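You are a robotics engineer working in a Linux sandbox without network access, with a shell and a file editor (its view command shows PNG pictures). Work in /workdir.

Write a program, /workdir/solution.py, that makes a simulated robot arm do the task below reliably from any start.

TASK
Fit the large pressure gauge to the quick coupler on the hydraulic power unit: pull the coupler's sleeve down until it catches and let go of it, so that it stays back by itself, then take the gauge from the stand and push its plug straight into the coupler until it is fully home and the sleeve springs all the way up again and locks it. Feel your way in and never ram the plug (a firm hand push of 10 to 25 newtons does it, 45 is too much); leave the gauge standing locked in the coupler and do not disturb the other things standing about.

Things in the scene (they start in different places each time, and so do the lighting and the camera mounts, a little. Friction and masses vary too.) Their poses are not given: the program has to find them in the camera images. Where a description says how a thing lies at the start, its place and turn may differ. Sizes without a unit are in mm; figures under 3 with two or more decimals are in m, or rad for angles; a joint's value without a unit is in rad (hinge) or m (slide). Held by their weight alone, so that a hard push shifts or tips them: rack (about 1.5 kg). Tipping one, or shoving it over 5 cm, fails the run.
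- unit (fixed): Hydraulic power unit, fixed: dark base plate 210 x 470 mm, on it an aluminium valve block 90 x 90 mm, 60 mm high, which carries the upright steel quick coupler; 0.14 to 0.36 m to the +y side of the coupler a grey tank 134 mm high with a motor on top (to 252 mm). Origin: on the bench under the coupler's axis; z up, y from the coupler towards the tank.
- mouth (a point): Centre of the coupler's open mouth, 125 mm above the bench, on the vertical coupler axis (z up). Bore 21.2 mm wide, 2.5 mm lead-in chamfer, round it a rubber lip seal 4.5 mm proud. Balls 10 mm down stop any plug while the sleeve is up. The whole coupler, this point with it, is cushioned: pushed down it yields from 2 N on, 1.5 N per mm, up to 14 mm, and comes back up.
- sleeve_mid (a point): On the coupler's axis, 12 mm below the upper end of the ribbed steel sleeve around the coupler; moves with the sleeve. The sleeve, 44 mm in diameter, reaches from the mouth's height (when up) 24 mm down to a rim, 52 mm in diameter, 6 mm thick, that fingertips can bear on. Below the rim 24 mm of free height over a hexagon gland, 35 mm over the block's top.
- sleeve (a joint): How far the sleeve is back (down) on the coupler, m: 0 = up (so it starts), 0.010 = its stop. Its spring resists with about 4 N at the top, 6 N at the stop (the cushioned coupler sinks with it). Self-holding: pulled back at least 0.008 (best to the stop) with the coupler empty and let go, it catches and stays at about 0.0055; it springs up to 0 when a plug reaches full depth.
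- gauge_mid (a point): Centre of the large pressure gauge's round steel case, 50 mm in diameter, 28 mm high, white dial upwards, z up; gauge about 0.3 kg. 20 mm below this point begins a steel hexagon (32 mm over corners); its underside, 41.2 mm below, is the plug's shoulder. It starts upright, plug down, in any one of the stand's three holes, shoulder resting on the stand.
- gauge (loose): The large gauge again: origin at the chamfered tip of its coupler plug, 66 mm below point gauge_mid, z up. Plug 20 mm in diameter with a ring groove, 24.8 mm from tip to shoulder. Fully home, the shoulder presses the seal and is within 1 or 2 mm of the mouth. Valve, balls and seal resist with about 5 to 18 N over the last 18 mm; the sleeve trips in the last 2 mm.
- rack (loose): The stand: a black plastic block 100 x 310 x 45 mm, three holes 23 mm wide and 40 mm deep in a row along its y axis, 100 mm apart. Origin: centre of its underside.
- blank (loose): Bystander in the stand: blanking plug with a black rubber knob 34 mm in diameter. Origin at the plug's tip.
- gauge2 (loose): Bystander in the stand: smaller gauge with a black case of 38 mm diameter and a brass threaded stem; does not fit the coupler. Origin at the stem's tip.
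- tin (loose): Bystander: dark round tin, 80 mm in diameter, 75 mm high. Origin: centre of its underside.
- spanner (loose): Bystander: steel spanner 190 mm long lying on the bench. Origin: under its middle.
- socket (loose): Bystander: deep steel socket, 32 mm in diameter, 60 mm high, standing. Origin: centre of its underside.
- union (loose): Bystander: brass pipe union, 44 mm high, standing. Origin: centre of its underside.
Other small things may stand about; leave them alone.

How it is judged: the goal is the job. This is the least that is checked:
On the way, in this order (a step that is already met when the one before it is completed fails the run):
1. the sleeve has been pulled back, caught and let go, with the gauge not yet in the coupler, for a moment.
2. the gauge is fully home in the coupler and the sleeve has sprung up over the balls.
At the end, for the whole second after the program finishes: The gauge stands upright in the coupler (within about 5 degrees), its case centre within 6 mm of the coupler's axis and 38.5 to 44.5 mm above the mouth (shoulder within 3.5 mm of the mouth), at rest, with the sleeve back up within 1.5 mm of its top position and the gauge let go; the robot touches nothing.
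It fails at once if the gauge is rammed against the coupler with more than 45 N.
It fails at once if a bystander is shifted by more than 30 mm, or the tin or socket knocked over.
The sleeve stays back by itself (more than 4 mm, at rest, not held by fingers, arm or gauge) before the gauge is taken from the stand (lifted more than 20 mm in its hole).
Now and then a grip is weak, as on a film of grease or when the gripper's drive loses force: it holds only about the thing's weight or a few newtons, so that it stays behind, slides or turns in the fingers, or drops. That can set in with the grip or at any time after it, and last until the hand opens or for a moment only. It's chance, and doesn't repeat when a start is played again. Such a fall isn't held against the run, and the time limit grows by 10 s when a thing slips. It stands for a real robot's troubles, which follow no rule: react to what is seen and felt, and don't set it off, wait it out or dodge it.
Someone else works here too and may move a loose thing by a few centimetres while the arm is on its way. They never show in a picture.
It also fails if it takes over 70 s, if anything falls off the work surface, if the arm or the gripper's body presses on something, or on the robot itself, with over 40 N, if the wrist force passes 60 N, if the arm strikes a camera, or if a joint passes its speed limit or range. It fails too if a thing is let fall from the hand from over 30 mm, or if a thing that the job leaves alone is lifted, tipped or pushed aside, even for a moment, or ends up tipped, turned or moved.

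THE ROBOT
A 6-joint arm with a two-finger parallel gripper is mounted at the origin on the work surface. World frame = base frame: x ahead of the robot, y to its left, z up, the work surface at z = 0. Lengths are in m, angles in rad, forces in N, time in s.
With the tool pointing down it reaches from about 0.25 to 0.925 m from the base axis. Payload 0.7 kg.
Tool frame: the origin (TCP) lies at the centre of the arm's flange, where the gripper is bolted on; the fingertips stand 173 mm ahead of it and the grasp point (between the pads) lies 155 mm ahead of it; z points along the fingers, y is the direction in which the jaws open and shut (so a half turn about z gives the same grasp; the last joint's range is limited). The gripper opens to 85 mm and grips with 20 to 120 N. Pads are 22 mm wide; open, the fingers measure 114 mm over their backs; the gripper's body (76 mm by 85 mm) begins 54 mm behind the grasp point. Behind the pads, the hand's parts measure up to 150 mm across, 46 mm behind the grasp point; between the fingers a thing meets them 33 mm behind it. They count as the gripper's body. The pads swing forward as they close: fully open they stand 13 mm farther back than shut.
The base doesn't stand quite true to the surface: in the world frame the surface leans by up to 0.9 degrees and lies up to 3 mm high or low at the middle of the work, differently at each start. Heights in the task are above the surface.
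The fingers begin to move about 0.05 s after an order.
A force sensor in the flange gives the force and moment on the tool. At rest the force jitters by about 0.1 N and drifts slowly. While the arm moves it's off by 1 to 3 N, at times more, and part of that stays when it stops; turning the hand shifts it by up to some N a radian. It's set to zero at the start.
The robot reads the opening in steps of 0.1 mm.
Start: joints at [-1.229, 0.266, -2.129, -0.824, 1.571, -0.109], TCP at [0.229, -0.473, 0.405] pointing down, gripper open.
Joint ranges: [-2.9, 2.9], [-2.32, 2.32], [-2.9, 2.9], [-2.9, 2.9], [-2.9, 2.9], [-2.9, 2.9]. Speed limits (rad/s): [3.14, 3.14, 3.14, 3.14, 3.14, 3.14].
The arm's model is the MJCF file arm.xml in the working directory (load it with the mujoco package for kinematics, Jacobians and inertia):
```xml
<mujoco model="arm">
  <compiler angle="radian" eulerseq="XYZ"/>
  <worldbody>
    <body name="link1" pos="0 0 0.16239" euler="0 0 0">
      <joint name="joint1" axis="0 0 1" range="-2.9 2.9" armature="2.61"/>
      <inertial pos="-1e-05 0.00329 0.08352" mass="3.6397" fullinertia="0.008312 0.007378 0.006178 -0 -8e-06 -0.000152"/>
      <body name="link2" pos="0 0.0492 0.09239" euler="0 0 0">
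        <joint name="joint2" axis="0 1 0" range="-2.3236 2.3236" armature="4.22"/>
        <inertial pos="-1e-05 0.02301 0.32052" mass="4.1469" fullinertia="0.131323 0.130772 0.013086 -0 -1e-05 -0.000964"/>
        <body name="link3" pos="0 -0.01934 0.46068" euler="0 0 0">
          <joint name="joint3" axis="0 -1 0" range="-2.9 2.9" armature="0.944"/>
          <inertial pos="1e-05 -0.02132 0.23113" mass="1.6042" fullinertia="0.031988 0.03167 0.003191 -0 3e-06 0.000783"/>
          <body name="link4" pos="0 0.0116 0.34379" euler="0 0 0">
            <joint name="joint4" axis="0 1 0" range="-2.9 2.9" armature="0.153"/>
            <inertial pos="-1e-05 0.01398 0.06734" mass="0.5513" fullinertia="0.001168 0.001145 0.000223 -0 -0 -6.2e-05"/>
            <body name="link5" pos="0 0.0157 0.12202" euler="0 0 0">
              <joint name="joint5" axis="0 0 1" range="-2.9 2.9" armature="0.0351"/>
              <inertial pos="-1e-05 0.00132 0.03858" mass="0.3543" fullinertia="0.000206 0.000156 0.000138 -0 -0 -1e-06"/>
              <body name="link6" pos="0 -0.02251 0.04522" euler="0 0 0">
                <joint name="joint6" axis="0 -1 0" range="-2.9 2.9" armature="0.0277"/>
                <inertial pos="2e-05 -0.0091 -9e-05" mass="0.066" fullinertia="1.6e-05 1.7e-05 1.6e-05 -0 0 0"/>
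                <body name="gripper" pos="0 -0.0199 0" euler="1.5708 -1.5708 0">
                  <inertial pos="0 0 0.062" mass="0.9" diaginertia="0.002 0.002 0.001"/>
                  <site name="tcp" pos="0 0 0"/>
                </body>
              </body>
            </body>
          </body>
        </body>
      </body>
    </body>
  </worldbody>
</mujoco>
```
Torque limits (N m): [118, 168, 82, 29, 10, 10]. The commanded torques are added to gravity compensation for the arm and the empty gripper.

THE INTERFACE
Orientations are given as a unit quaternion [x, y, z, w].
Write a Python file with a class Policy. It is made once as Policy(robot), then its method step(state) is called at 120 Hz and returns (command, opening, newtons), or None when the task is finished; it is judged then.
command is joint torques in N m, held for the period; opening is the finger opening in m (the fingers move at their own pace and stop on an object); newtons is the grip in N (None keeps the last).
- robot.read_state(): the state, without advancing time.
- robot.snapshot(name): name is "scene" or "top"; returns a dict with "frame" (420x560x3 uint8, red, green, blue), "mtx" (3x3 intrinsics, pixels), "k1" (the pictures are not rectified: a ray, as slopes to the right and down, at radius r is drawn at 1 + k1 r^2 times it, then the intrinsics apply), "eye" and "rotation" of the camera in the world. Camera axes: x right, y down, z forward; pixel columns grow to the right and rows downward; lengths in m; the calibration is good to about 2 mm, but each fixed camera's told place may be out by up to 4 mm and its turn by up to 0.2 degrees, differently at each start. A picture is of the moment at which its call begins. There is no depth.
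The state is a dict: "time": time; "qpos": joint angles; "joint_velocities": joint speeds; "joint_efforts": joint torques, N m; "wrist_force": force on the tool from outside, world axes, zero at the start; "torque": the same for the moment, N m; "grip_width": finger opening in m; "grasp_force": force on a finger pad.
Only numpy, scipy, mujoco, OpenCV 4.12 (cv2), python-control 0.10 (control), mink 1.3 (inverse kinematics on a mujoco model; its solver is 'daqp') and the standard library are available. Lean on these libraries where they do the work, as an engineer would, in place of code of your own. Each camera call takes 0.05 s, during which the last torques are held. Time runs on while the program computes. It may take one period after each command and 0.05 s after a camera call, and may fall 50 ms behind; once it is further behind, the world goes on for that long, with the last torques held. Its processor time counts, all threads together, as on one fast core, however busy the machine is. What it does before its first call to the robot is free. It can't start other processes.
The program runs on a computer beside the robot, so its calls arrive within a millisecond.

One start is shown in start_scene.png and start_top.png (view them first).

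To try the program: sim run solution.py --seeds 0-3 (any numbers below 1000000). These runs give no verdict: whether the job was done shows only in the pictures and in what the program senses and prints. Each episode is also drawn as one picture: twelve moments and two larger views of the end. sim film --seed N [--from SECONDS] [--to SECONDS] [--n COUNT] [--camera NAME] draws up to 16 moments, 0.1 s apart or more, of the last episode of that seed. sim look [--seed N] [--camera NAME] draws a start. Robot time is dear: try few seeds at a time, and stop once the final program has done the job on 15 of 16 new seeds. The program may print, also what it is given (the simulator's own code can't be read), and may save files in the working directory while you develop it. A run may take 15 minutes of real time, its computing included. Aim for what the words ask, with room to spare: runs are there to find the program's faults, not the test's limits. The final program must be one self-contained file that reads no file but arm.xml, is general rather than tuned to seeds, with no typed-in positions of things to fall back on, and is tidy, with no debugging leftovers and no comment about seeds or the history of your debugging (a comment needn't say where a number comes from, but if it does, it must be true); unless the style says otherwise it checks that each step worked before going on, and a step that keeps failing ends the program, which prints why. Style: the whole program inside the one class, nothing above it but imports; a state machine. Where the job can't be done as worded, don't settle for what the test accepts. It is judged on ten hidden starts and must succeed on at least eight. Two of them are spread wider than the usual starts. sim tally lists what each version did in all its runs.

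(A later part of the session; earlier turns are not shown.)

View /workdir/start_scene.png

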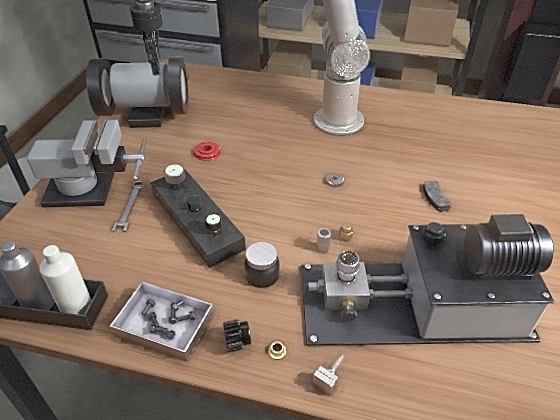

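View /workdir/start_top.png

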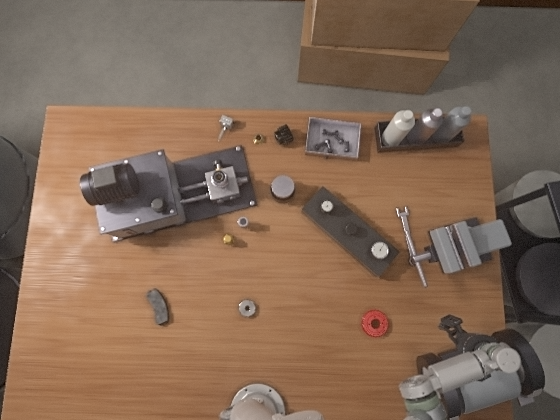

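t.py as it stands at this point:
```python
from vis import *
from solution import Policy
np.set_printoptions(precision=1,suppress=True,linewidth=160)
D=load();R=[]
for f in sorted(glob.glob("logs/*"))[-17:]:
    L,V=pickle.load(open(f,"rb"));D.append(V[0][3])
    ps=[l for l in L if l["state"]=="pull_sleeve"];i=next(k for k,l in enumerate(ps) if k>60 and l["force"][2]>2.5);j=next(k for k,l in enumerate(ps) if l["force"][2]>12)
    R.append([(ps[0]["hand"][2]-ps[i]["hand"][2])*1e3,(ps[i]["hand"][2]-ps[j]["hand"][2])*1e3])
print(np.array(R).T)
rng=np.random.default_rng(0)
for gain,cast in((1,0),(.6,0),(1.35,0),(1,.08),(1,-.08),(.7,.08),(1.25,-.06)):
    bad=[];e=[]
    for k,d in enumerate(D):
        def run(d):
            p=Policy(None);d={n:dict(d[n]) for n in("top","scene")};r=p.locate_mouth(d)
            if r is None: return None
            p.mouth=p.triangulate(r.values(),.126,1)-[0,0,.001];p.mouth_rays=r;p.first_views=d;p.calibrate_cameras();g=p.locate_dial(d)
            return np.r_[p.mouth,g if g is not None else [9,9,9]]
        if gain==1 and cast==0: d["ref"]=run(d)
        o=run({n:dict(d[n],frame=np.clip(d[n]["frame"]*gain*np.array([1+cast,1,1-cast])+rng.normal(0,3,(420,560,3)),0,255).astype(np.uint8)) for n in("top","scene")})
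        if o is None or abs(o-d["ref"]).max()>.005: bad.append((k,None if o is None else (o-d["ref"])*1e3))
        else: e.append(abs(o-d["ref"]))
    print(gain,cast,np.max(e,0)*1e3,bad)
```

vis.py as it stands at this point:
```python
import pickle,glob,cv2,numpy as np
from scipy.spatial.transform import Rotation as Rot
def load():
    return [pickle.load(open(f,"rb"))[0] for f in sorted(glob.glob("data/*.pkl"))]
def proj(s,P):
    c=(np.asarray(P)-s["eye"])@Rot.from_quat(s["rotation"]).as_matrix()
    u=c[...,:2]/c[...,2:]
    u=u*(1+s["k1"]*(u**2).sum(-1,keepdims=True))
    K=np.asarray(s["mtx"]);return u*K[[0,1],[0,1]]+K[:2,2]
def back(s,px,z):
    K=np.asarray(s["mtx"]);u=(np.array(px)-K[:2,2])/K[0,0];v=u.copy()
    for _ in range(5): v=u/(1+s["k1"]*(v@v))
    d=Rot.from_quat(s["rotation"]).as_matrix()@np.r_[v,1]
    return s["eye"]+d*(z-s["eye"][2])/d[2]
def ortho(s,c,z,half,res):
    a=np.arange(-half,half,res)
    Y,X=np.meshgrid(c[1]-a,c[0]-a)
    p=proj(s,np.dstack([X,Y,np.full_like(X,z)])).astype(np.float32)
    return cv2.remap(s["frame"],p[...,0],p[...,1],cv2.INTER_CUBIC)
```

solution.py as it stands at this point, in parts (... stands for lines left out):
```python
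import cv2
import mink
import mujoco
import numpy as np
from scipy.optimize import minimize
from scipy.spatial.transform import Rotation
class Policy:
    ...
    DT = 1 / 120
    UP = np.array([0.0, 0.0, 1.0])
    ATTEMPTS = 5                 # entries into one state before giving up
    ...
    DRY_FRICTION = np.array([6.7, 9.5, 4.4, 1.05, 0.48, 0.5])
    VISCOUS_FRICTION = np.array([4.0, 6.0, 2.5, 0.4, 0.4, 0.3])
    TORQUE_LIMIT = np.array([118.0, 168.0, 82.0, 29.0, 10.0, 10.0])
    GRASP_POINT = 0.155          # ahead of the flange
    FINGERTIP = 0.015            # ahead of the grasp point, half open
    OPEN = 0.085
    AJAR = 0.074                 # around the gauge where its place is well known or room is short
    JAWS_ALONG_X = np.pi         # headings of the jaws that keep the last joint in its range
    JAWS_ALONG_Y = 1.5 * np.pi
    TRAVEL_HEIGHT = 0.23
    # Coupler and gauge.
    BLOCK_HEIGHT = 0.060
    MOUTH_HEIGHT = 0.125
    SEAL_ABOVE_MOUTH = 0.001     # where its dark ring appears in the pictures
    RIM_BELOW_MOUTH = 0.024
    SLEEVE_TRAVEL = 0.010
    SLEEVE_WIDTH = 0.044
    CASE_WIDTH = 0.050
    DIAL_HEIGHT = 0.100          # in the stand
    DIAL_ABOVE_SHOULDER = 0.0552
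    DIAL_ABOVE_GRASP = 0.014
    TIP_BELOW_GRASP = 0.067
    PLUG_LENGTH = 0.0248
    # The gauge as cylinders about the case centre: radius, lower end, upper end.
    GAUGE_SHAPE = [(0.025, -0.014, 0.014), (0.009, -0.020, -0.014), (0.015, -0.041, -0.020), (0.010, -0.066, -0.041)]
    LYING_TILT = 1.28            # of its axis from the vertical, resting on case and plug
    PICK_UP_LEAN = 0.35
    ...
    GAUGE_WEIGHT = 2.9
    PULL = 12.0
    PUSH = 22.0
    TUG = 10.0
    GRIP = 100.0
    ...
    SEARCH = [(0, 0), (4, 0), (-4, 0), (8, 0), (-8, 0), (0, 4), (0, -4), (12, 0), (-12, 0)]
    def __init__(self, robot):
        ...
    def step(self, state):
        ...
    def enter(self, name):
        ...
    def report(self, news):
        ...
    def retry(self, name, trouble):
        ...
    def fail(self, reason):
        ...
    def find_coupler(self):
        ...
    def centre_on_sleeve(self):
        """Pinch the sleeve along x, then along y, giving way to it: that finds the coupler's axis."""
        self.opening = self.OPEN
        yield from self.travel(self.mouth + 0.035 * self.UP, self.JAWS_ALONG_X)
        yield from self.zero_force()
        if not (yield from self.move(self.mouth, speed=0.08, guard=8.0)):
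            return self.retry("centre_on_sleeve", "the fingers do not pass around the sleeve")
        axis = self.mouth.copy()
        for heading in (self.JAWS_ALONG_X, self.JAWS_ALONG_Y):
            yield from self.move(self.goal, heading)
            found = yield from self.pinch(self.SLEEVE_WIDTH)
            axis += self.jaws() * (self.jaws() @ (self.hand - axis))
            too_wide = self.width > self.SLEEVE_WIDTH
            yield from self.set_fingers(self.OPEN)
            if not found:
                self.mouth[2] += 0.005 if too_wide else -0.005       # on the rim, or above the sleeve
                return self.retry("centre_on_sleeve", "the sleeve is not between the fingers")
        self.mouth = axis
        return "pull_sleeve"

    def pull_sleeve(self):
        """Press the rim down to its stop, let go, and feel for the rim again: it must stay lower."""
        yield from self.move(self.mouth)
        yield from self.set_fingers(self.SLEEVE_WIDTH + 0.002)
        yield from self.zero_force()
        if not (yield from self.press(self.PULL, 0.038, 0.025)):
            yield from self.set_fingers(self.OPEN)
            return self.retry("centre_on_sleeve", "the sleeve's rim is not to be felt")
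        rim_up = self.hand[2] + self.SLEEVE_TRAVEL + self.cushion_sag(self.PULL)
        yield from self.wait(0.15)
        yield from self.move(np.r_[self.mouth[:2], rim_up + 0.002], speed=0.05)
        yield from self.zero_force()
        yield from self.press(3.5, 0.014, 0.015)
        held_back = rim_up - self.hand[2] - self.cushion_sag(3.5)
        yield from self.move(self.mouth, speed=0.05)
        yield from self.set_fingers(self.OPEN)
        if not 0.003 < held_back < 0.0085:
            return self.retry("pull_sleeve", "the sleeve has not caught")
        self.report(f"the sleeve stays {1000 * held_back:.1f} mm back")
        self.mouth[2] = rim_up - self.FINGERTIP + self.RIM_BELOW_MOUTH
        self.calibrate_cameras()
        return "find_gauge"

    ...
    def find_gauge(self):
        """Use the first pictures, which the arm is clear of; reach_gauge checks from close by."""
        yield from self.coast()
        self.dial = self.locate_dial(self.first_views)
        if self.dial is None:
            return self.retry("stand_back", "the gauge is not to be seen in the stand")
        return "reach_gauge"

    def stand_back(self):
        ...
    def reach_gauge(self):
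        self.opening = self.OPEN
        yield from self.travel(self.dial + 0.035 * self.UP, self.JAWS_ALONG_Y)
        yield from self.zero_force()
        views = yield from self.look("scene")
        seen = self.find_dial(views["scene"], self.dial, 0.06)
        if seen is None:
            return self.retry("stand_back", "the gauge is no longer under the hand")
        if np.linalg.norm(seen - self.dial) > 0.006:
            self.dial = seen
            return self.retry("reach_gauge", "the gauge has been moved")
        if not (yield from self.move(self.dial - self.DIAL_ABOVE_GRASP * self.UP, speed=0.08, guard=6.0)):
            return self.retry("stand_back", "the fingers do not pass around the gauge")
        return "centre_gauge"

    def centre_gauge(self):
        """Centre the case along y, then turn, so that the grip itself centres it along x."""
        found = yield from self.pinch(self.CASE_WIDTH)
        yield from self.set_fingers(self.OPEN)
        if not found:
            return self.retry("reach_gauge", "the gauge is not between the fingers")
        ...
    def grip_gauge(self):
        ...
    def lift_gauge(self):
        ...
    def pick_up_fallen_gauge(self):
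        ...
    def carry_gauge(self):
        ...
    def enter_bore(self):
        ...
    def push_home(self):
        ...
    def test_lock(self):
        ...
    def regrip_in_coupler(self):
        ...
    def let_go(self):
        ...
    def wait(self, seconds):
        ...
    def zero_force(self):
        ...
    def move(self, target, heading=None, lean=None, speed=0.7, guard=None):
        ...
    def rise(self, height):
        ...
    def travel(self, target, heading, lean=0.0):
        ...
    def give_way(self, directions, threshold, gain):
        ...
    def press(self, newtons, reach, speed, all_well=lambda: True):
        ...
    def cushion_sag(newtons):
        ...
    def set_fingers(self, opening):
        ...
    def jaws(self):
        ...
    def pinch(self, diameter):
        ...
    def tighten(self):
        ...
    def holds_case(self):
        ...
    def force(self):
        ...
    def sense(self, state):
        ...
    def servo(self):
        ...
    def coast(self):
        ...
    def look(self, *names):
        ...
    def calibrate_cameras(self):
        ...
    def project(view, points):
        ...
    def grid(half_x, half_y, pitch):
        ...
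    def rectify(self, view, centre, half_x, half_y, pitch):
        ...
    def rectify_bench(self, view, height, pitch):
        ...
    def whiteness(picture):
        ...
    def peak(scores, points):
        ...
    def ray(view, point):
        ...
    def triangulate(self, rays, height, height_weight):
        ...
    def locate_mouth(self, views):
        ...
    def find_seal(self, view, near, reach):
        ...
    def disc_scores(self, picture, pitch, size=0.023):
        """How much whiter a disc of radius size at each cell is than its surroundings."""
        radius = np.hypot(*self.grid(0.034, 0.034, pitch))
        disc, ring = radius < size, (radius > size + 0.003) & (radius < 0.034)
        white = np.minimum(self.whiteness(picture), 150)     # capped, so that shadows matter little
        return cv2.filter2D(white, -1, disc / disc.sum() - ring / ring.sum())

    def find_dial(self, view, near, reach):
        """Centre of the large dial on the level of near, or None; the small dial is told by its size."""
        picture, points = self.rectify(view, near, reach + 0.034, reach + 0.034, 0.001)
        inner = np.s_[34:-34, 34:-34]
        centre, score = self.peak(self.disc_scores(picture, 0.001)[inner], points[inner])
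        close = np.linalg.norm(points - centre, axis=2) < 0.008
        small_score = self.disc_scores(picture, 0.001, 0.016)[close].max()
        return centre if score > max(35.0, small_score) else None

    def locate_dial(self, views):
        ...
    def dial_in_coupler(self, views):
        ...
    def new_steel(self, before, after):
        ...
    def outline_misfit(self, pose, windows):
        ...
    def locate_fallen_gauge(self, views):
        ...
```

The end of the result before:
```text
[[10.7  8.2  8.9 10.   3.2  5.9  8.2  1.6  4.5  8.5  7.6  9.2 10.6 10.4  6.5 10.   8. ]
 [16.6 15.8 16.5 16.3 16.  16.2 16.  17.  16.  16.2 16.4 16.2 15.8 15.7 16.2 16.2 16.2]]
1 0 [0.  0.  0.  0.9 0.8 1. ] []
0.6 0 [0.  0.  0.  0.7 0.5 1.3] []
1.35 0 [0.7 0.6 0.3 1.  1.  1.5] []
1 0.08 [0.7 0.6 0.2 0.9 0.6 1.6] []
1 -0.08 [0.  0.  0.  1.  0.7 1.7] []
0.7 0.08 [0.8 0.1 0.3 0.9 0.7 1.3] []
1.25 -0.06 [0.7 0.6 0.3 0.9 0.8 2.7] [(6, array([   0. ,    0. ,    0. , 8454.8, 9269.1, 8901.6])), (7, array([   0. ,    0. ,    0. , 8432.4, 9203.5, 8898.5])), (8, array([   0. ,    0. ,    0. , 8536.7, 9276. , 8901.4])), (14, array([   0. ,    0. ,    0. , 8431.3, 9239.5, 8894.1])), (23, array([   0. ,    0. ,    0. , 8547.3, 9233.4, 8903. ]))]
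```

```bash
cd /workdir; python - <<'E'
s=open("solution.py").read()
def rep(a,b,n=1):
    global s
    assert s.count(a)==n,(a,s.count(a)); s=s.replace(a,b)
rep("self.move(self.mouth, speed=0.08, guard=8.0)","self.move(self.mouth + self.SLEEVE_GRASP, speed=0.08, guard=8.0)")
rep("self.move(self.mouth)","self.move(self.mouth + self.SLEEVE_GRASP)")
rep("self.move(self.mouth, speed=0.05)","self.move(self.mouth + self.SLEEVE_GRASP, speed=0.05)")
rep("    CASE_WIDTH =","    SLEEVE_GRASP = 0.003 * UP    # from the mouth; the fingertips are then half way down the sleeve\n    CASE_WIDTH =")
rep('''        white = np.minimum(self.whiteness(picture), 150)     # capped, so that shadows matter little
''','''        white = np.minimum(self.whiteness(picture), 210)     # capped, so that glints count no more than the dial
''')
rep("max(35.0, small_score)","max(40.0, small_score)")
open("solution.py","w").write(s)
E
python t.py | tail -7; cat > t2.py <<'E'
from vis import *
from solution import Policy
np.set_printoptions(precision=1,suppress=True,linewidth=160)
R=[];p=Policy(None)
for f in sorted(glob.glob("logs/*"))[-17:]:
    L,V=pickle.load(open(f,"rb"))
    g=[l for l in L if l["state"]=="centre_gauge"][0]["hand"]+[0,0,.014]
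    v=[v for v in V if v[1]=="reach_gauge"][-1][3]["scene"];R.append((p.find_dial(v,g,.06)-g)[:2]*1e3)
    if V[-1][1]=="let_go":
        h=[l for l in L if l["state"]=="let_go"][0]["hand"];assert p.find_dial(V[-1][3]["scene"],h+[0,0,.005],.03) is not None
print(np.array(R).T)
for d in load():
    g=p.locate_dial(d)
    for v in d.values():
        v["frame"]=v["frame"].copy();cv2.circle(v["frame"],tuple(int(x) for x in proj(v,g)),14,(60,60,60),-1)
    print(p.locate_dial(d),end=" ")
E
python t2.py; cat solution.py
```

```text
1 0 [0.  0.  0.  0.8 0.7 0.8] []
0.6 0 [0.  0.  0.  0.9 0.5 0.9] []
1.35 0 [0.7 0.6 0.3 1.  0.6 1.5] []
1 0.08 [0.7 0.6 0.2 0.9 0.9 1.8] []
1 -0.08 [0.  0.  0.  1.  0.7 0.9] []
0.7 0.08 [0.8 0.1 0.3 0.9 1.  1. ] []
1.25 -0.06 [0.7 0.6 0.3 1.  1.  1.5] []
[[ 0. -1.  0.  0.  0.  0.  2.  0.  0.  0.  0.  1.  1. -1.  1. -1.  0.]
 [ 0.  1.  1.  2.  0.  0.  1.  0.  0.  1. -1.  0.  2.  1.  2.  0.  1.]]
None None None None None None None None None None None None import cv2
import mink
import mujoco
import numpy as np
from scipy.optimize import minimize
from scipy.spatial.transform import Rotation


class Policy:
    """Fits the large pressure gauge to the quick coupler.

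    A state machine: each state is a generator method that yields once per control period and
    returns the name of the next state. The cameras find things to a few millimetres; the rest is
    felt with the wrist force sensor. The hand's pose is its grasp point, the heading of the line
    along which the jaws move, and its lean from the vertical about that line.
    """

    DT = 1 / 120
    UP = np.array([0.0, 0.0, 1.0])
    ATTEMPTS = 5                 # entries into one state before giving up

    # Arm and hand.
    DRY_FRICTION = np.array([6.7, 9.5, 4.4, 1.05, 0.48, 0.5])
    VISCOUS_FRICTION = np.array([4.0, 6.0, 2.5, 0.4, 0.4, 0.3])
    TORQUE_LIMIT = np.array([118.0, 168.0, 82.0, 29.0, 10.0, 10.0])
    GRASP_POINT = 0.155          # ahead of the flange
    FINGERTIP = 0.015            # ahead of the grasp point, half open
    OPEN = 0.085
    AJAR = 0.074                 # around the gauge where its place is well known or room is short
    JAWS_ALONG_X = np.pi         # headings of the jaws that keep the last joint in its range
    JAWS_ALONG_Y = 1.5 * np.pi
    TRAVEL_HEIGHT = 0.23

    # Coupler and gauge.
    BLOCK_HEIGHT = 0.060
    MOUTH_HEIGHT = 0.125
    SEAL_ABOVE_MOUTH = 0.001     # where its dark ring appears in the pictures
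    RIM_BELOW_MOUTH = 0.024
    SLEEVE_TRAVEL = 0.010
    SLEEVE_WIDTH = 0.044
    SLEEVE_GRASP = 0.003 * UP    # from the mouth; the fingertips are then half way down the sleeve
    CASE_WIDTH = 0.050
    DIAL_HEIGHT = 0.100          # in the stand
    DIAL_ABOVE_SHOULDER = 0.0552
    DIAL_ABOVE_GRASP = 0.014
    TIP_BELOW_GRASP = 0.067
    PLUG_LENGTH = 0.0248
    # The gauge as cylinders about the case centre: radius, lower end, upper end.
    GAUGE_SHAPE = [(0.025, -0.014, 0.014), (0.009, -0.020, -0.014), (0.015, -0.041, -0.020), (0.010, -0.066, -0.041)]
    LYING_TILT = 1.28            # of its axis from the vertical, resting on case and plug
    PICK_UP_LEAN = 0.35

    # Forces.
    GAUGE_WEIGHT = 2.9
    PULL = 12.0
    PUSH = 22.0
    TUG = 10.0
    GRIP = 100.0

    # Where to try the plug, in mm across and along the jaws.
    SEARCH = [(0, 0), (4, 0), (-4, 0), (8, 0), (-8, 0), (0, 4), (0, -4), (12, 0), (-12, 0)]

    def __init__(self, robot):
        self.robot = robot
        self.model = mujoco.MjModel.from_xml_path("arm.xml")
        self.data = mujoco.MjData(self.model)
        self.reference = mink.Configuration(self.model)
        self.ik_task = mink.FrameTask("tcp", "site", position_cost=1.0, orientation_cost=0.3)
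        self.ik_limits = [
            mink.ConfigurationLimit(self.model, min_distance_from_limits=0.05),
            mink.VelocityLimit(self.model, {f"joint{i}": 2.4 for i in range(1, 7)}),
        ]
        self.jacobian = np.zeros((3, 6))
        self.speed_ref = np.zeros(6)
        self.accel_ref = np.zeros(6)
        self.integral = np.zeros(6)
        self.raw_force = np.zeros(3)
        self.force_zero = np.zeros(3)
        self.opening, self.newtons = self.OPEN, 20.0
        self.lean = 0.0
        self.load = 0.0
        self.grip_gave = False
        self.coasting = False
        self.camera_shift = {"top": np.zeros(3), "scene": np.zeros(3)}
        self.entries = {}
        self.trouble = ""
        self.state = "find_coupler"
        self.routine = None

    # ---------------------------------------------------------------- state machine

    def step(self, state):
        self.sense(state)
        if self.routine is None:
            self.reference.update(state["qpos"])
            self.goal = self.hand.copy()
            self.heading = np.arctan2(self.tool[1, 1], self.tool[0, 1]) % (2 * np.pi)
            self.lookout = self.goal.copy(), self.heading
            self.enter(self.state)
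        while self.state not in ("done", "failed"):
            try:
                next(self.routine)
                return self.servo(), self.opening, self.newtons
            except StopIteration as end:
                self.enter(end.value)
        return None

    def enter(self, name):
        self.entries[name] = self.entries.get(name, 0) + 1
        if self.entries[name] > self.ATTEMPTS:
            name = self.fail(f"{self.trouble}, and {self.ATTEMPTS} tries did not help")
        self.state = name
        if name not in ("done", "failed"):
            self.routine = getattr(self, name)()

    def report(self, news):
        print(f"{self.time:.1f} s: {news}")

    def retry(self, name, trouble):
        self.trouble = trouble
        self.report(trouble)
        return name

    def fail(self, reason):
        self.report(f"giving up: {reason}")
        return "failed"

    # ---------------------------------------------------------------- states: the sleeve

    def find_coupler(self):
        self.first_views = yield from self.look()
        self.mouth_rays = self.locate_mouth(self.first_views)
        if self.mouth_rays is None:
            return self.retry("find_coupler", "the coupler is not to be seen")
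        seal = self.triangulate(self.mouth_rays.values(), self.MOUTH_HEIGHT + self.SEAL_ABOVE_MOUTH, 1.0)
        self.mouth = seal - self.SEAL_ABOVE_MOUTH * self.UP
        return "centre_on_sleeve"

    def centre_on_sleeve(self):
        """Pinch the sleeve along x, then along y, giving way to it: that finds the coupler's axis."""
        self.opening = self.OPEN
        yield from self.travel(self.mouth + 0.035 * self.UP, self.JAWS_ALONG_X)
        yield from self.zero_force()
        if not (yield from self.move(self.mouth + self.SLEEVE_GRASP, speed=0.08, guard=8.0)):
            return self.retry("centre_on_sleeve", "the fingers do not pass around the sleeve")
        axis = self.mouth.copy()
        for heading in (self.JAWS_ALONG_X, self.JAWS_ALONG_Y):
            yield from self.move(self.goal, heading)
            found = yield from self.pinch(self.SLEEVE_WIDTH)
            axis += self.jaws() * (self.jaws() @ (self.hand - axis))
            too_wide = self.width > self.SLEEVE_WIDTH
            yield from self.set_fingers(self.OPEN)
            if not found:
                self.mouth[2] += 0.005 if too_wide else -0.005       # on the rim, or above the sleeve
                return self.retry("centre_on_sleeve", "the sleeve is not between the fingers")
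        self.mouth = axis
        return "pull_sleeve"

    def pull_sleeve(self):
        """Press the rim down to its stop, let go, and feel for the rim again: it must stay lower."""
        yield from self.move(self.mouth + self.SLEEVE_GRASP)
        yield from self.set_fingers(self.SLEEVE_WIDTH + 0.002)
        yield from self.zero_force()
        if not (yield from self.press(self.PULL, 0.038, 0.025)):
            yield from self.set_fingers(self.OPEN)
            return self.retry("centre_on_sleeve", "the sleeve's rim is not to be felt")
        rim_up = self.hand[2] + self.SLEEVE_TRAVEL + self.cushion_sag(self.PULL)
        yield from self.wait(0.15)
        yield from self.move(np.r_[self.mouth[:2], rim_up + 0.002], speed=0.05)
        yield from self.zero_force()
        yield from self.press(3.5, 0.014, 0.015)
        held_back = rim_up - self.hand[2] - self.cushion_sag(3.5)
        yield from self.move(self.mouth + self.SLEEVE_GRASP, speed=0.05)
        yield from self.set_fingers(self.OPEN)
        if not 0.003 < held_back < 0.0085:
            return self.retry("pull_sleeve", "the sleeve has not caught")
        self.report(f"the sleeve stays {1000 * held_back:.1f} mm back")
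        self.mouth[2] = rim_up - self.FINGERTIP + self.RIM_BELOW_MOUTH
        self.calibrate_cameras()
        return "find_gauge"

    # ---------------------------------------------------------------- states: fetching the gauge

    def find_gauge(self):
        """Use the first pictures, which the arm is clear of; reach_gauge checks from close by."""
        yield from self.coast()
        self.dial = self.locate_dial(self.first_views)
        if self.dial is None:
            return self.retry("stand_back", "the gauge is not to be seen in the stand")
        return "reach_gauge"

    def stand_back(self):
        """Take the arm out of both cameras' way and see where the gauge has got to."""
        yield from self.set_fingers(self.OPEN)
        yield from self.travel(*self.lookout)
        yield from self.wait(0.1)
        views = yield from self.look()
        if self.dial_in_coupler(views):
            return "regrip_in_coupler"
        self.dial = self.locate_dial(views)
        if self.dial is not None:
            return "reach_gauge"
        self.fallen = self.locate_fallen_gauge(views)
        if self.fallen is not None:
            return "pick_up_fallen_gauge"
        return self.retry("stand_back", "the gauge is nowhere to be seen")

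    def reach_gauge(self):
        self.opening = self.OPEN
        yield from self.travel(self.dial + 0.035 * self.UP, self.JAWS_ALONG_Y)
        yield from self.zero_force()
        views = yield from self.look("scene")
        seen = self.find_dial(views["scene"], self.dial, 0.06)
        if seen is None:
            return self.retry("stand_back", "the gauge is no longer under the hand")
        if np.linalg.norm(seen - self.dial) > 0.006:
            self.dial = seen
            return self.retry("reach_gauge", "the gauge has been moved")
        if not (yield from self.move(self.dial - self.DIAL_ABOVE_GRASP * self.UP, speed=0.08, guard=6.0)):
            return self.retry("stand_back", "the fingers do not pass around the gauge")
        return "centre_gauge"

    def centre_gauge(self):
        """Centre the case along y, then turn, so that the grip itself centres it along x."""
        found = yield from self.pinch(self.CASE_WIDTH)
        yield from self.set_fingers(self.OPEN)
        if not found:
            return self.retry("reach_gauge", "the gauge is not between the fingers")
        yield from self.move(self.goal, self.JAWS_ALONG_X)
        return "grip_gauge"

    def grip_gauge(self):
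        if not (yield from self.pinch(self.CASE_WIDTH)):
            yield from self.set_fingers(self.OPEN)
            return self.retry("reach_gauge", "the gauge is not between the fingers")
        if not (yield from self.tighten()):
            yield from self.set_fingers(self.AJAR)
            return self.retry("grip_gauge", "the grip on the gauge is weak")
        return "lift_gauge"

    def lift_gauge(self):
        """Draw the plug most of the way out of its hole; if the grip gives, set it back and start over."""
        self.load = self.GAUGE_WEIGHT
        yield from self.move(self.goal + 0.018 * self.UP, speed=0.1)
        if not self.grip_gave:
            self.upright = self.heading, 0.0
            return "carry_gauge"
        if self.holds_case():
            yield from self.press(2.0, 0.018, 0.03)
        yield from self.set_fingers(self.OPEN)
        return self.retry("reach_gauge", "the gauge slips on lifting")

    def pick_up_fallen_gauge(self):
        """Grip the lying gauge across its case. It comes upright with the hand leaning to -y, off the tank."""
        centre, azimuth, tilt = self.fallen
        if tilt > 1.8:
            return self.fail("the gauge has fallen onto its dial and cannot be turned over")
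        if not 0.27 < np.linalg.norm(centre[:2]) < 0.85:
            return self.fail("the gauge has fallen out of reach")
        first_heading = np.arctan2(centre[1], centre[0]) + np.pi
        half_turns, rest = divmod(azimuth + np.pi / 2 - first_heading, np.pi)
        side = -1 if half_turns % 2 else 1
        self.upright = self.JAWS_ALONG_Y - side * np.pi / 2, side * (self.PICK_UP_LEAN - tilt)

        self.opening = self.AJAR
        yield from self.travel(centre + 0.11 * self.UP, first_heading + rest, side * self.PICK_UP_LEAN)
        yield from self.zero_force()
        if not (yield from self.move(centre, speed=0.08, guard=6.0)):
            return self.retry("stand_back", "there is no room for the hand around the fallen gauge")
        if not (yield from self.pinch(self.CASE_WIDTH)):
            return self.retry("stand_back", "the fallen gauge is not between the fingers")
        if not (yield from self.tighten()):
            return self.retry("stand_back", "the grip on the gauge is weak")
        self.load = self.GAUGE_WEIGHT
        return "carry_gauge"

    def carry_gauge(self):
        above = self.mouth + (self.TIP_BELOW_GRASP + 0.035) * self.UP
        yield from self.rise(above[2])
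        if self.holds_case():
            yield from self.move(above, *self.upright)
        if not self.holds_case():
            return self.retry("stand_back", "the gauge has dropped from the fingers")
        return "enter_bore"

    # ---------------------------------------------------------------- states: fitting the gauge

    def enter_bore(self):
        """Feel for the bore. In it the plug sinks on under a light push; on its edge it does not."""
        across = np.cross(self.UP, self.jaws())
        clear = self.goal[2]
        inside = self.mouth[2] + self.TIP_BELOW_GRASP - 0.014
        for x, y in self.SEARCH:
            spot = self.mouth + 0.001 * (x * across + y * self.jaws())
            yield from self.move(np.r_[spot[:2], clear], speed=0.05)
            yield from self.zero_force()
            touched = yield from self.press(3.0, clear - inside, 0.035, self.holds_case)
            first_touch = self.hand[2]
            blocked = touched and (yield from self.press(12.0, 0.014, 0.02, self.holds_case))
            if not self.holds_case():
                return self.retry("stand_back", "the gauge has dropped from the fingers")
            if not blocked or self.hand[2] < inside - 0.006:
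                return "push_home"
            self.report("the plug stands on the edge of the mouth")
            clear = first_touch + 0.005
            yield from self.move(np.r_[self.goal[:2], clear], speed=0.05)
        return self.fail("the plug does not find the bore")

    def push_home(self):
        """A firm hand push, ended early if the grip gives or the hand sinks deeper than the plug can."""
        lowest = self.mouth[2] + self.TIP_BELOW_GRASP - self.PLUG_LENGTH - self.cushion_sag(self.PUSH) - 0.009
        if not (yield from self.press(self.PUSH, self.hand[2] - lowest, 0.02, lambda: not self.grip_gave)):
            return self.retry("regrip_in_coupler", "the fingers slide on the gauge")
< truncated lines 323-440 >
...ning):
        self.opening, self.newtons, self.load = opening, 20.0, 0.0
        yield from self.wait(0.12 + abs(opening - self.width) / 0.14)

    def jaws(self):
        return np.array([np.cos(self.heading), np.sin(self.heading), 0.0])

    def pinch(self, diameter):
        """Close slowly on a round thing, giving way to the finger that touches first."""
        yield from self.zero_force()
        balanced = 0
        for _ in range(round(5.0 / self.DT)):
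            push = abs(self.force @ self.jaws())
            self.give_way([self.jaws()], 0.5, 0.004 if self.pad_force < 10.0 else 0.0015)
            self.give_way([np.cross(self.UP, self.jaws()), self.UP], 2.0, 0.001)
            if push < 1.5:
                self.opening = max(self.opening - 0.025 * self.DT, diameter - 0.008)
            balanced = balanced + 1 if self.pad_force > 5.0 and push < 1.5 else 0
            if balanced > 20 or self.width < diameter - 0.004:
                break
            yield
        return abs(self.width - diameter) < 0.0025

    def tighten(self):
        """Build up the grip, rising as the pads swing forward. Returns whether it is firm."""
        self.opening = 0.0
        for self.newtons in np.linspace(20.0, self.GRIP, 24):
            self.give_way(np.eye(3), 2.0, 0.001)
            yield
        yield from self.wait(0.1)
        self.grip_gave = False
        yield
        return self.holds_case() and not self.grip_gave

    def holds_case(self):
        return abs(self.width - self.CASE_WIDTH) < 0.006

    # ---------------------------------------------------------------- sensing and servo

    @property
    def force(self):
        return self.raw_force - self.force_zero

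    def sense(self, state):
        self.time = state["time"]
        self.width, self.pad_force = state["grip_width"], state["grasp_force"]
        self.raw_force = 0.5 * (self.raw_force + state["wrist_force"])
        # Pad force sags when the grip is weak, and changes as the case slides along the pads.
        self.grip_gave |= not 0.9 * self.GRIP < self.pad_force < 1.25 * self.GRIP
        self.data.qpos[:], self.data.qvel[:] = state["qpos"], state["joint_velocities"]
        mujoco.mj_forward(self.model, self.data)
        self.tool = self.data.site("tcp").xmat.reshape(3, 3)
        self.hand = self.data.site("tcp").xpos + self.GRASP_POINT * self.tool[:, 2]

    def servo(self):
        """Joint torques that follow the goal pose: computed torque with friction compensation."""
        mujoco.mj_jac(self.model, self.data, self.jacobian, None, self.hand, self.model.body("gripper").id)
        payload = self.load * self.jacobian[2]
        if self.coasting:
            return payload

        turn = Rotation.from_euler("yxz", [self.lean, np.pi, self.heading + np.pi / 2]).as_matrix()
        flange = self.goal - self.GRASP_POINT * turn[:, 2]
        self.ik_task.set_target(mink.SE3.from_rotation_and_translation(mink.SO3.from_matrix(turn), flange))
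        speed = mink.solve_ik(self.reference, [self.ik_task], self.DT, "daqp", 1e-8, limits=self.ik_limits)
        error = self.reference.q - self.data.qpos
        self.reference.integrate_inplace(speed, self.DT)
        self.accel_ref += 0.4 * (np.clip((speed - self.speed_ref) / self.DT, -12, 12) - self.accel_ref)
        self.speed_ref = speed

        torque = np.zeros(6)
        mujoco.mj_mulM(self.model, self.data, torque,
                       self.accel_ref + 1600 * error + 60 * (speed - self.data.qvel))
        torque += self.VISCOUS_FRICTION * speed
        torque += 0.85 * self.DRY_FRICTION * np.clip((speed + 12 * error) / 0.004, -1, 1)
        self.integral += self.DRY_FRICTION * np.clip(error / 0.0005, -1, 1) * 2 * self.DT
        self.integral = np.clip(self.integral, -0.4 * self.DRY_FRICTION, 0.4 * self.DRY_FRICTION)
        torque += self.integral + payload
        return np.clip(torque, -self.TORQUE_LIMIT, self.TORQUE_LIMIT)

    # ---------------------------------------------------------------- vision

    def coast(self):
        """Leave the arm to its friction: the last torques stay on while pictures are taken or read."""
        self.coasting = True
        yield
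        self.coasting = False

    def look(self, *names):
        yield from self.coast()
        views = {name: dict(self.robot.snapshot(name)) for name in names or self.camera_shift}
        for name, view in views.items():
            view["eye"] = np.asarray(view["eye"]) + self.camera_shift[name]
        return views

    def calibrate_cameras(self):
        """Shift each camera so that its ray to the mouth meets the mouth as it was felt."""
        for name, (eye, ray) in self.mouth_rays.items():
            miss = self.mouth + self.SEAL_ABOVE_MOUTH * self.UP - eye
            self.camera_shift[name] = miss - ray * (ray @ miss)
            self.first_views[name]["eye"] = eye + self.camera_shift[name]

    @staticmethod
    def project(view, points):
        local = (points - view["eye"]) @ Rotation.from_quat(view["rotation"]).as_matrix()
        slopes = local[..., :2] / local[..., 2:]
        slopes *= 1 + view["k1"] * (slopes ** 2).sum(axis=-1, keepdims=True)
        mtx = np.asarray(view["mtx"])
        return (slopes * np.diag(mtx)[:2] + mtx[:2, 2]).astype(np.float32)

    @staticmethod
    def grid(half_x, half_y, pitch):
        axes = [np.arange(-round(half / pitch), round(half / pitch) + 1) * pitch for half in (half_x, half_y)]
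        return np.meshgrid(*axes, indexing="ij")

    def rectify(self, view, centre, half_x, half_y, pitch):
        """The picture laid onto the level plane through centre, and the world point of each cell."""
        x, y = self.grid(half_x, half_y, pitch)
        points = np.dstack([x, y, np.zeros_like(x)]) + centre
        picture = cv2.remap(view["frame"], self.project(view, points), None, cv2.INTER_LINEAR,
                            borderMode=cv2.BORDER_REPLICATE)
        return picture.astype(np.float32), points

    def rectify_bench(self, view, height, pitch):
        """The same for all that lies within reach ahead of the robot."""
        return self.rectify(view, np.array([0.55, 0.0, height]), 0.42, 0.7, pitch)

    @staticmethod
    def whiteness(picture):
        red, green, blue = cv2.split(picture)
        return np.maximum(2 * cv2.min(cv2.min(red, green), blue) - cv2.max(cv2.max(red, green), blue), 0)

    @staticmethod
    def peak(scores, points):
        cell = np.unravel_index(scores.argmax(), scores.shape)
        return points[cell].copy(), float(scores[cell])

    @staticmethod
    def ray(view, point):
        way = point - view["eye"]
        return view["eye"], way / np.linalg.norm(way)

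    def triangulate(self, rays, height, height_weight):
        """The point nearest to the rays, drawn towards the expected height."""
        rows, targets = [height_weight * self.UP[None]], [[height_weight * height]]
        for eye, ray in rays:
            across = np.eye(3) - np.outer(ray, ray)
            rows.append(across)
            targets.append(across @ eye)
        return np.linalg.lstsq(np.vstack(rows), np.concatenate(targets), rcond=None)[0]

    def locate_mouth(self, views):
        """Rays to the mouth: a bright square (the block) with the dark seal above it in both views."""
        top, scene = views["top"], views["scene"]
        picture, points = self.rectify_bench(top, self.BLOCK_HEIGHT, 0.003)
        white = self.whiteness(picture)
        x, y = self.grid(0.066, 0.066, 0.003)
        scores = -1.0
        for angle in np.radians(np.arange(0, 90, 6)):
            c, s = np.cos(angle), np.sin(angle)
            square = np.clip((0.045 - np.maximum(abs(c * x + s * y), abs(c * y - s * x))) / 0.003 + 0.5, 0, 1)
            square[np.hypot(x, y) < 0.026] = 0.5
            scores = np.maximum(scores, cv2.matchTemplate(white, square.astype(np.float32), cv2.TM_CCOEFF_NORMED))
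        scores = np.pad(scores, len(x) // 2)

        best, rays = 0.0, None
        for _ in range(8):
            block, squareness = self.peak(scores, points)
            scores[np.linalg.norm(points - block, axis=2) < 0.05] = 0
            block[2] = self.MOUTH_HEIGHT + self.SEAL_ABOVE_MOUTH
            from_top, top_score = self.find_seal(top, block, 0.008)
            from_scene, scene_score = self.find_seal(scene, from_top, 0.025)
            score = squareness * min(top_score, scene_score)
            if score > best:
                best, rays = score, {"top": self.ray(top, from_top), "scene": self.ray(scene, from_scene)}
        return rays if best > 0.15 else None

    def find_seal(self, view, near, reach):
        """Best match for the dark seal inside the sleeve's bright upper edge."""
        radius = np.hypot(*self.grid(0.022, 0.022, 0.001))
        pattern = np.interp(radius, [0.007, 0.0105, 0.013, 0.017, 0.020], [0.2, 0.5, 0, 0, 1])
        pattern[radius > 0.0225] = pattern[radius <= 0.0225].mean()
        picture, points = self.rectify(view, near, reach + 0.022, reach + 0.022, 0.001)
        scores = cv2.matchTemplate(picture.mean(axis=2), pattern.astype(np.float32), cv2.TM_CCOEFF_NORMED)
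        return self.peak(scores, points[22:-22, 22:-22])

    def disc_scores(self, picture, pitch, size=0.023):
        """How much whiter a disc of radius size at each cell is than its surroundings."""
        radius = np.hypot(*self.grid(0.034, 0.034, pitch))
        disc, ring = radius < size, (radius > size + 0.003) & (radius < 0.034)
        white = np.minimum(self.whiteness(picture), 210)     # capped, so that glints count no more than the dial
        return cv2.filter2D(white, -1, disc / disc.sum() - ring / ring.sum())

    def find_dial(self, view, near, reach):
        """Centre of the large dial on the level of near, or None; the small dial is told by its size."""
        picture, points = self.rectify(view, near, reach + 0.034, reach + 0.034, 0.001)
        inner = np.s_[34:-34, 34:-34]
        centre, score = self.peak(self.disc_scores(picture, 0.001)[inner], points[inner])
        close = np.linalg.norm(points - centre, axis=2) < 0.008
        small_score = self.disc_scores(picture, 0.001, 0.016)[close].max()
        return centre if score > max(40.0, small_score) else None

    def locate_dial(self, views):
        """Centre of the large dial, which both cameras must see at its height in the stand."""
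        picture, points = self.rectify_bench(views["top"], self.DIAL_HEIGHT, 0.003)
        from_top = self.disc_scores(picture, 0.003)
        from_scene = self.disc_scores(self.rectify_bench(views["scene"], self.DIAL_HEIGHT, 0.003)[0], 0.003)
        scores = from_top + cv2.dilate(from_scene, np.ones((9, 9)))
        for _ in range(5):
            rough, _ = self.peak(scores, points)
            scores[np.linalg.norm(points - rough, axis=2) < 0.04] = 0
            centres = [self.find_dial(view, rough, 0.02) for view in views.values()]
            if all(centre is not None for centre in centres):
                rays = [self.ray(view, centre) for view, centre in zip(views.values(), centres)]
                dial = self.triangulate(rays, self.DIAL_HEIGHT, 0.1)
                misses = [np.linalg.norm(np.cross(dial - eye, ray)) for eye, ray in rays]
                if max(misses) < 0.005 and abs(dial[2] - self.DIAL_HEIGHT) < 0.015:
                    return dial
        return None

    def dial_in_coupler(self, views):
        near = self.mouth + (self.DIAL_ABOVE_SHOULDER + 0.009) * self.UP
        return all(self.find_dial(view, near, 0.02) is not None for view in views.values())

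    def new_steel(self, before, after):
        """How surely each pixel shows steel that was not there before: greyer or whiter, unlike a shadow."""
        before, after = (cv2.GaussianBlur(view["frame"].astype(np.float32), (0, 0), 0.6) for view in (before, after))
        warm_before, warm_after = ((p[..., 0] - p[..., 2]) / (p.sum(axis=2) + 30) for p in (before, after))
        greyer = (warm_before - warm_after - 0.02) / 0.05
        whiter = (self.whiteness(after) - self.whiteness(before) - 15) / 30
        return np.clip(np.maximum(greyer, whiter), 0, 1)

    def outline_misfit(self, pose, windows):
        """Minus the overlap (0 to 1) of the gauge's outline at pose (x, y, z, azimuth, tilt) with the new steel."""
        turns = np.linspace(0, 2 * np.pi, 16, endpoint=False)
        parts = np.array([[(r * c, r * s, z) for z in ends for c, s in zip(np.cos(turns), np.sin(turns))]
                          for r, *ends in self.GAUGE_SHAPE])
        parts = parts @ Rotation.from_euler("yz", [pose[4], pose[3]]).as_matrix().T + pose[:3]
        overlaps = []
        for view, corner, steel in windows:
            fine = np.zeros(3 * np.array(steel.shape), np.uint8)
            for part in 3 * (self.project(view, parts) - corner) + 1:
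                cv2.fillConvexPoly(fine, cv2.convexHull(np.round(8 * part).astype(np.int32)), 255, shift=3)
            outline = cv2.resize(fine, steel.shape, interpolation=cv2.INTER_AREA) / 255
            overlaps.append(2 * (outline * steel).sum() / (outline.sum() + steel.sum() + 1))
        return -np.mean(overlaps)

    def locate_fallen_gauge(self, views):
        """Case centre, and azimuth and tilt of the axis, from fitting the gauge's outline in both views."""
        steel = {name: self.new_steel(self.first_views[name], view) for name, view in views.items()}
        blobs, points = self.rectify_bench({**views["top"], "frame": steel["top"]}, 0.03, 0.003)
        blobs = cv2.blur(blobs, (15, 15))
        fits = []
        for _ in range(3):
            blob, _ = self.peak(blobs, points)
            blobs[np.linalg.norm(points - blob, axis=2) < 0.07] = 0
            windows = []
            for name, view in views.items():
                middle = np.round(self.project(view, blob + 0.02 * self.UP))
                windows.append((view, middle - 32, cv2.getRectSubPix(steel[name], (65, 65), middle.tolist())))
            lying = [np.r_[blob[0] + 0.012 * np.cos(a), blob[1] + 0.012 * np.sin(a), z, a, self.LYING_TILT]
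                     for a in np.arange(0, 2 * np.pi, 0.3) for z in (0.03, 0.05, 0.075)]
            on_dial = np.r_[blob[:2], 0.02, 0.0, np.pi]
            for start in (min(lying, key=lambda pose: self.outline_misfit(pose, windows)), on_dial):
                simplex = start + np.vstack([np.zeros(5), np.diag([0.006, 0.006, 0.006, 0.2, 0.1])])
                fits.append(minimize(self.outline_misfit, start, (windows,), "Nelder-Mead",
                                     options={"initial_simplex": simplex, "maxfev": 200}))
        best = min(fits, key=lambda fit: fit.fun)
        if best.fun > -0.7:
            return None
        azimuth, tilt = best.x[3:]
        if abs(tilt - self.LYING_TILT) < 0.15:
            tilt = self.LYING_TILT
        # The underside mirrors the bench and is missed, so the fit comes out a little high.
        return best.x[:3] - 0.004 * self.UP, azimuth, tilt
```

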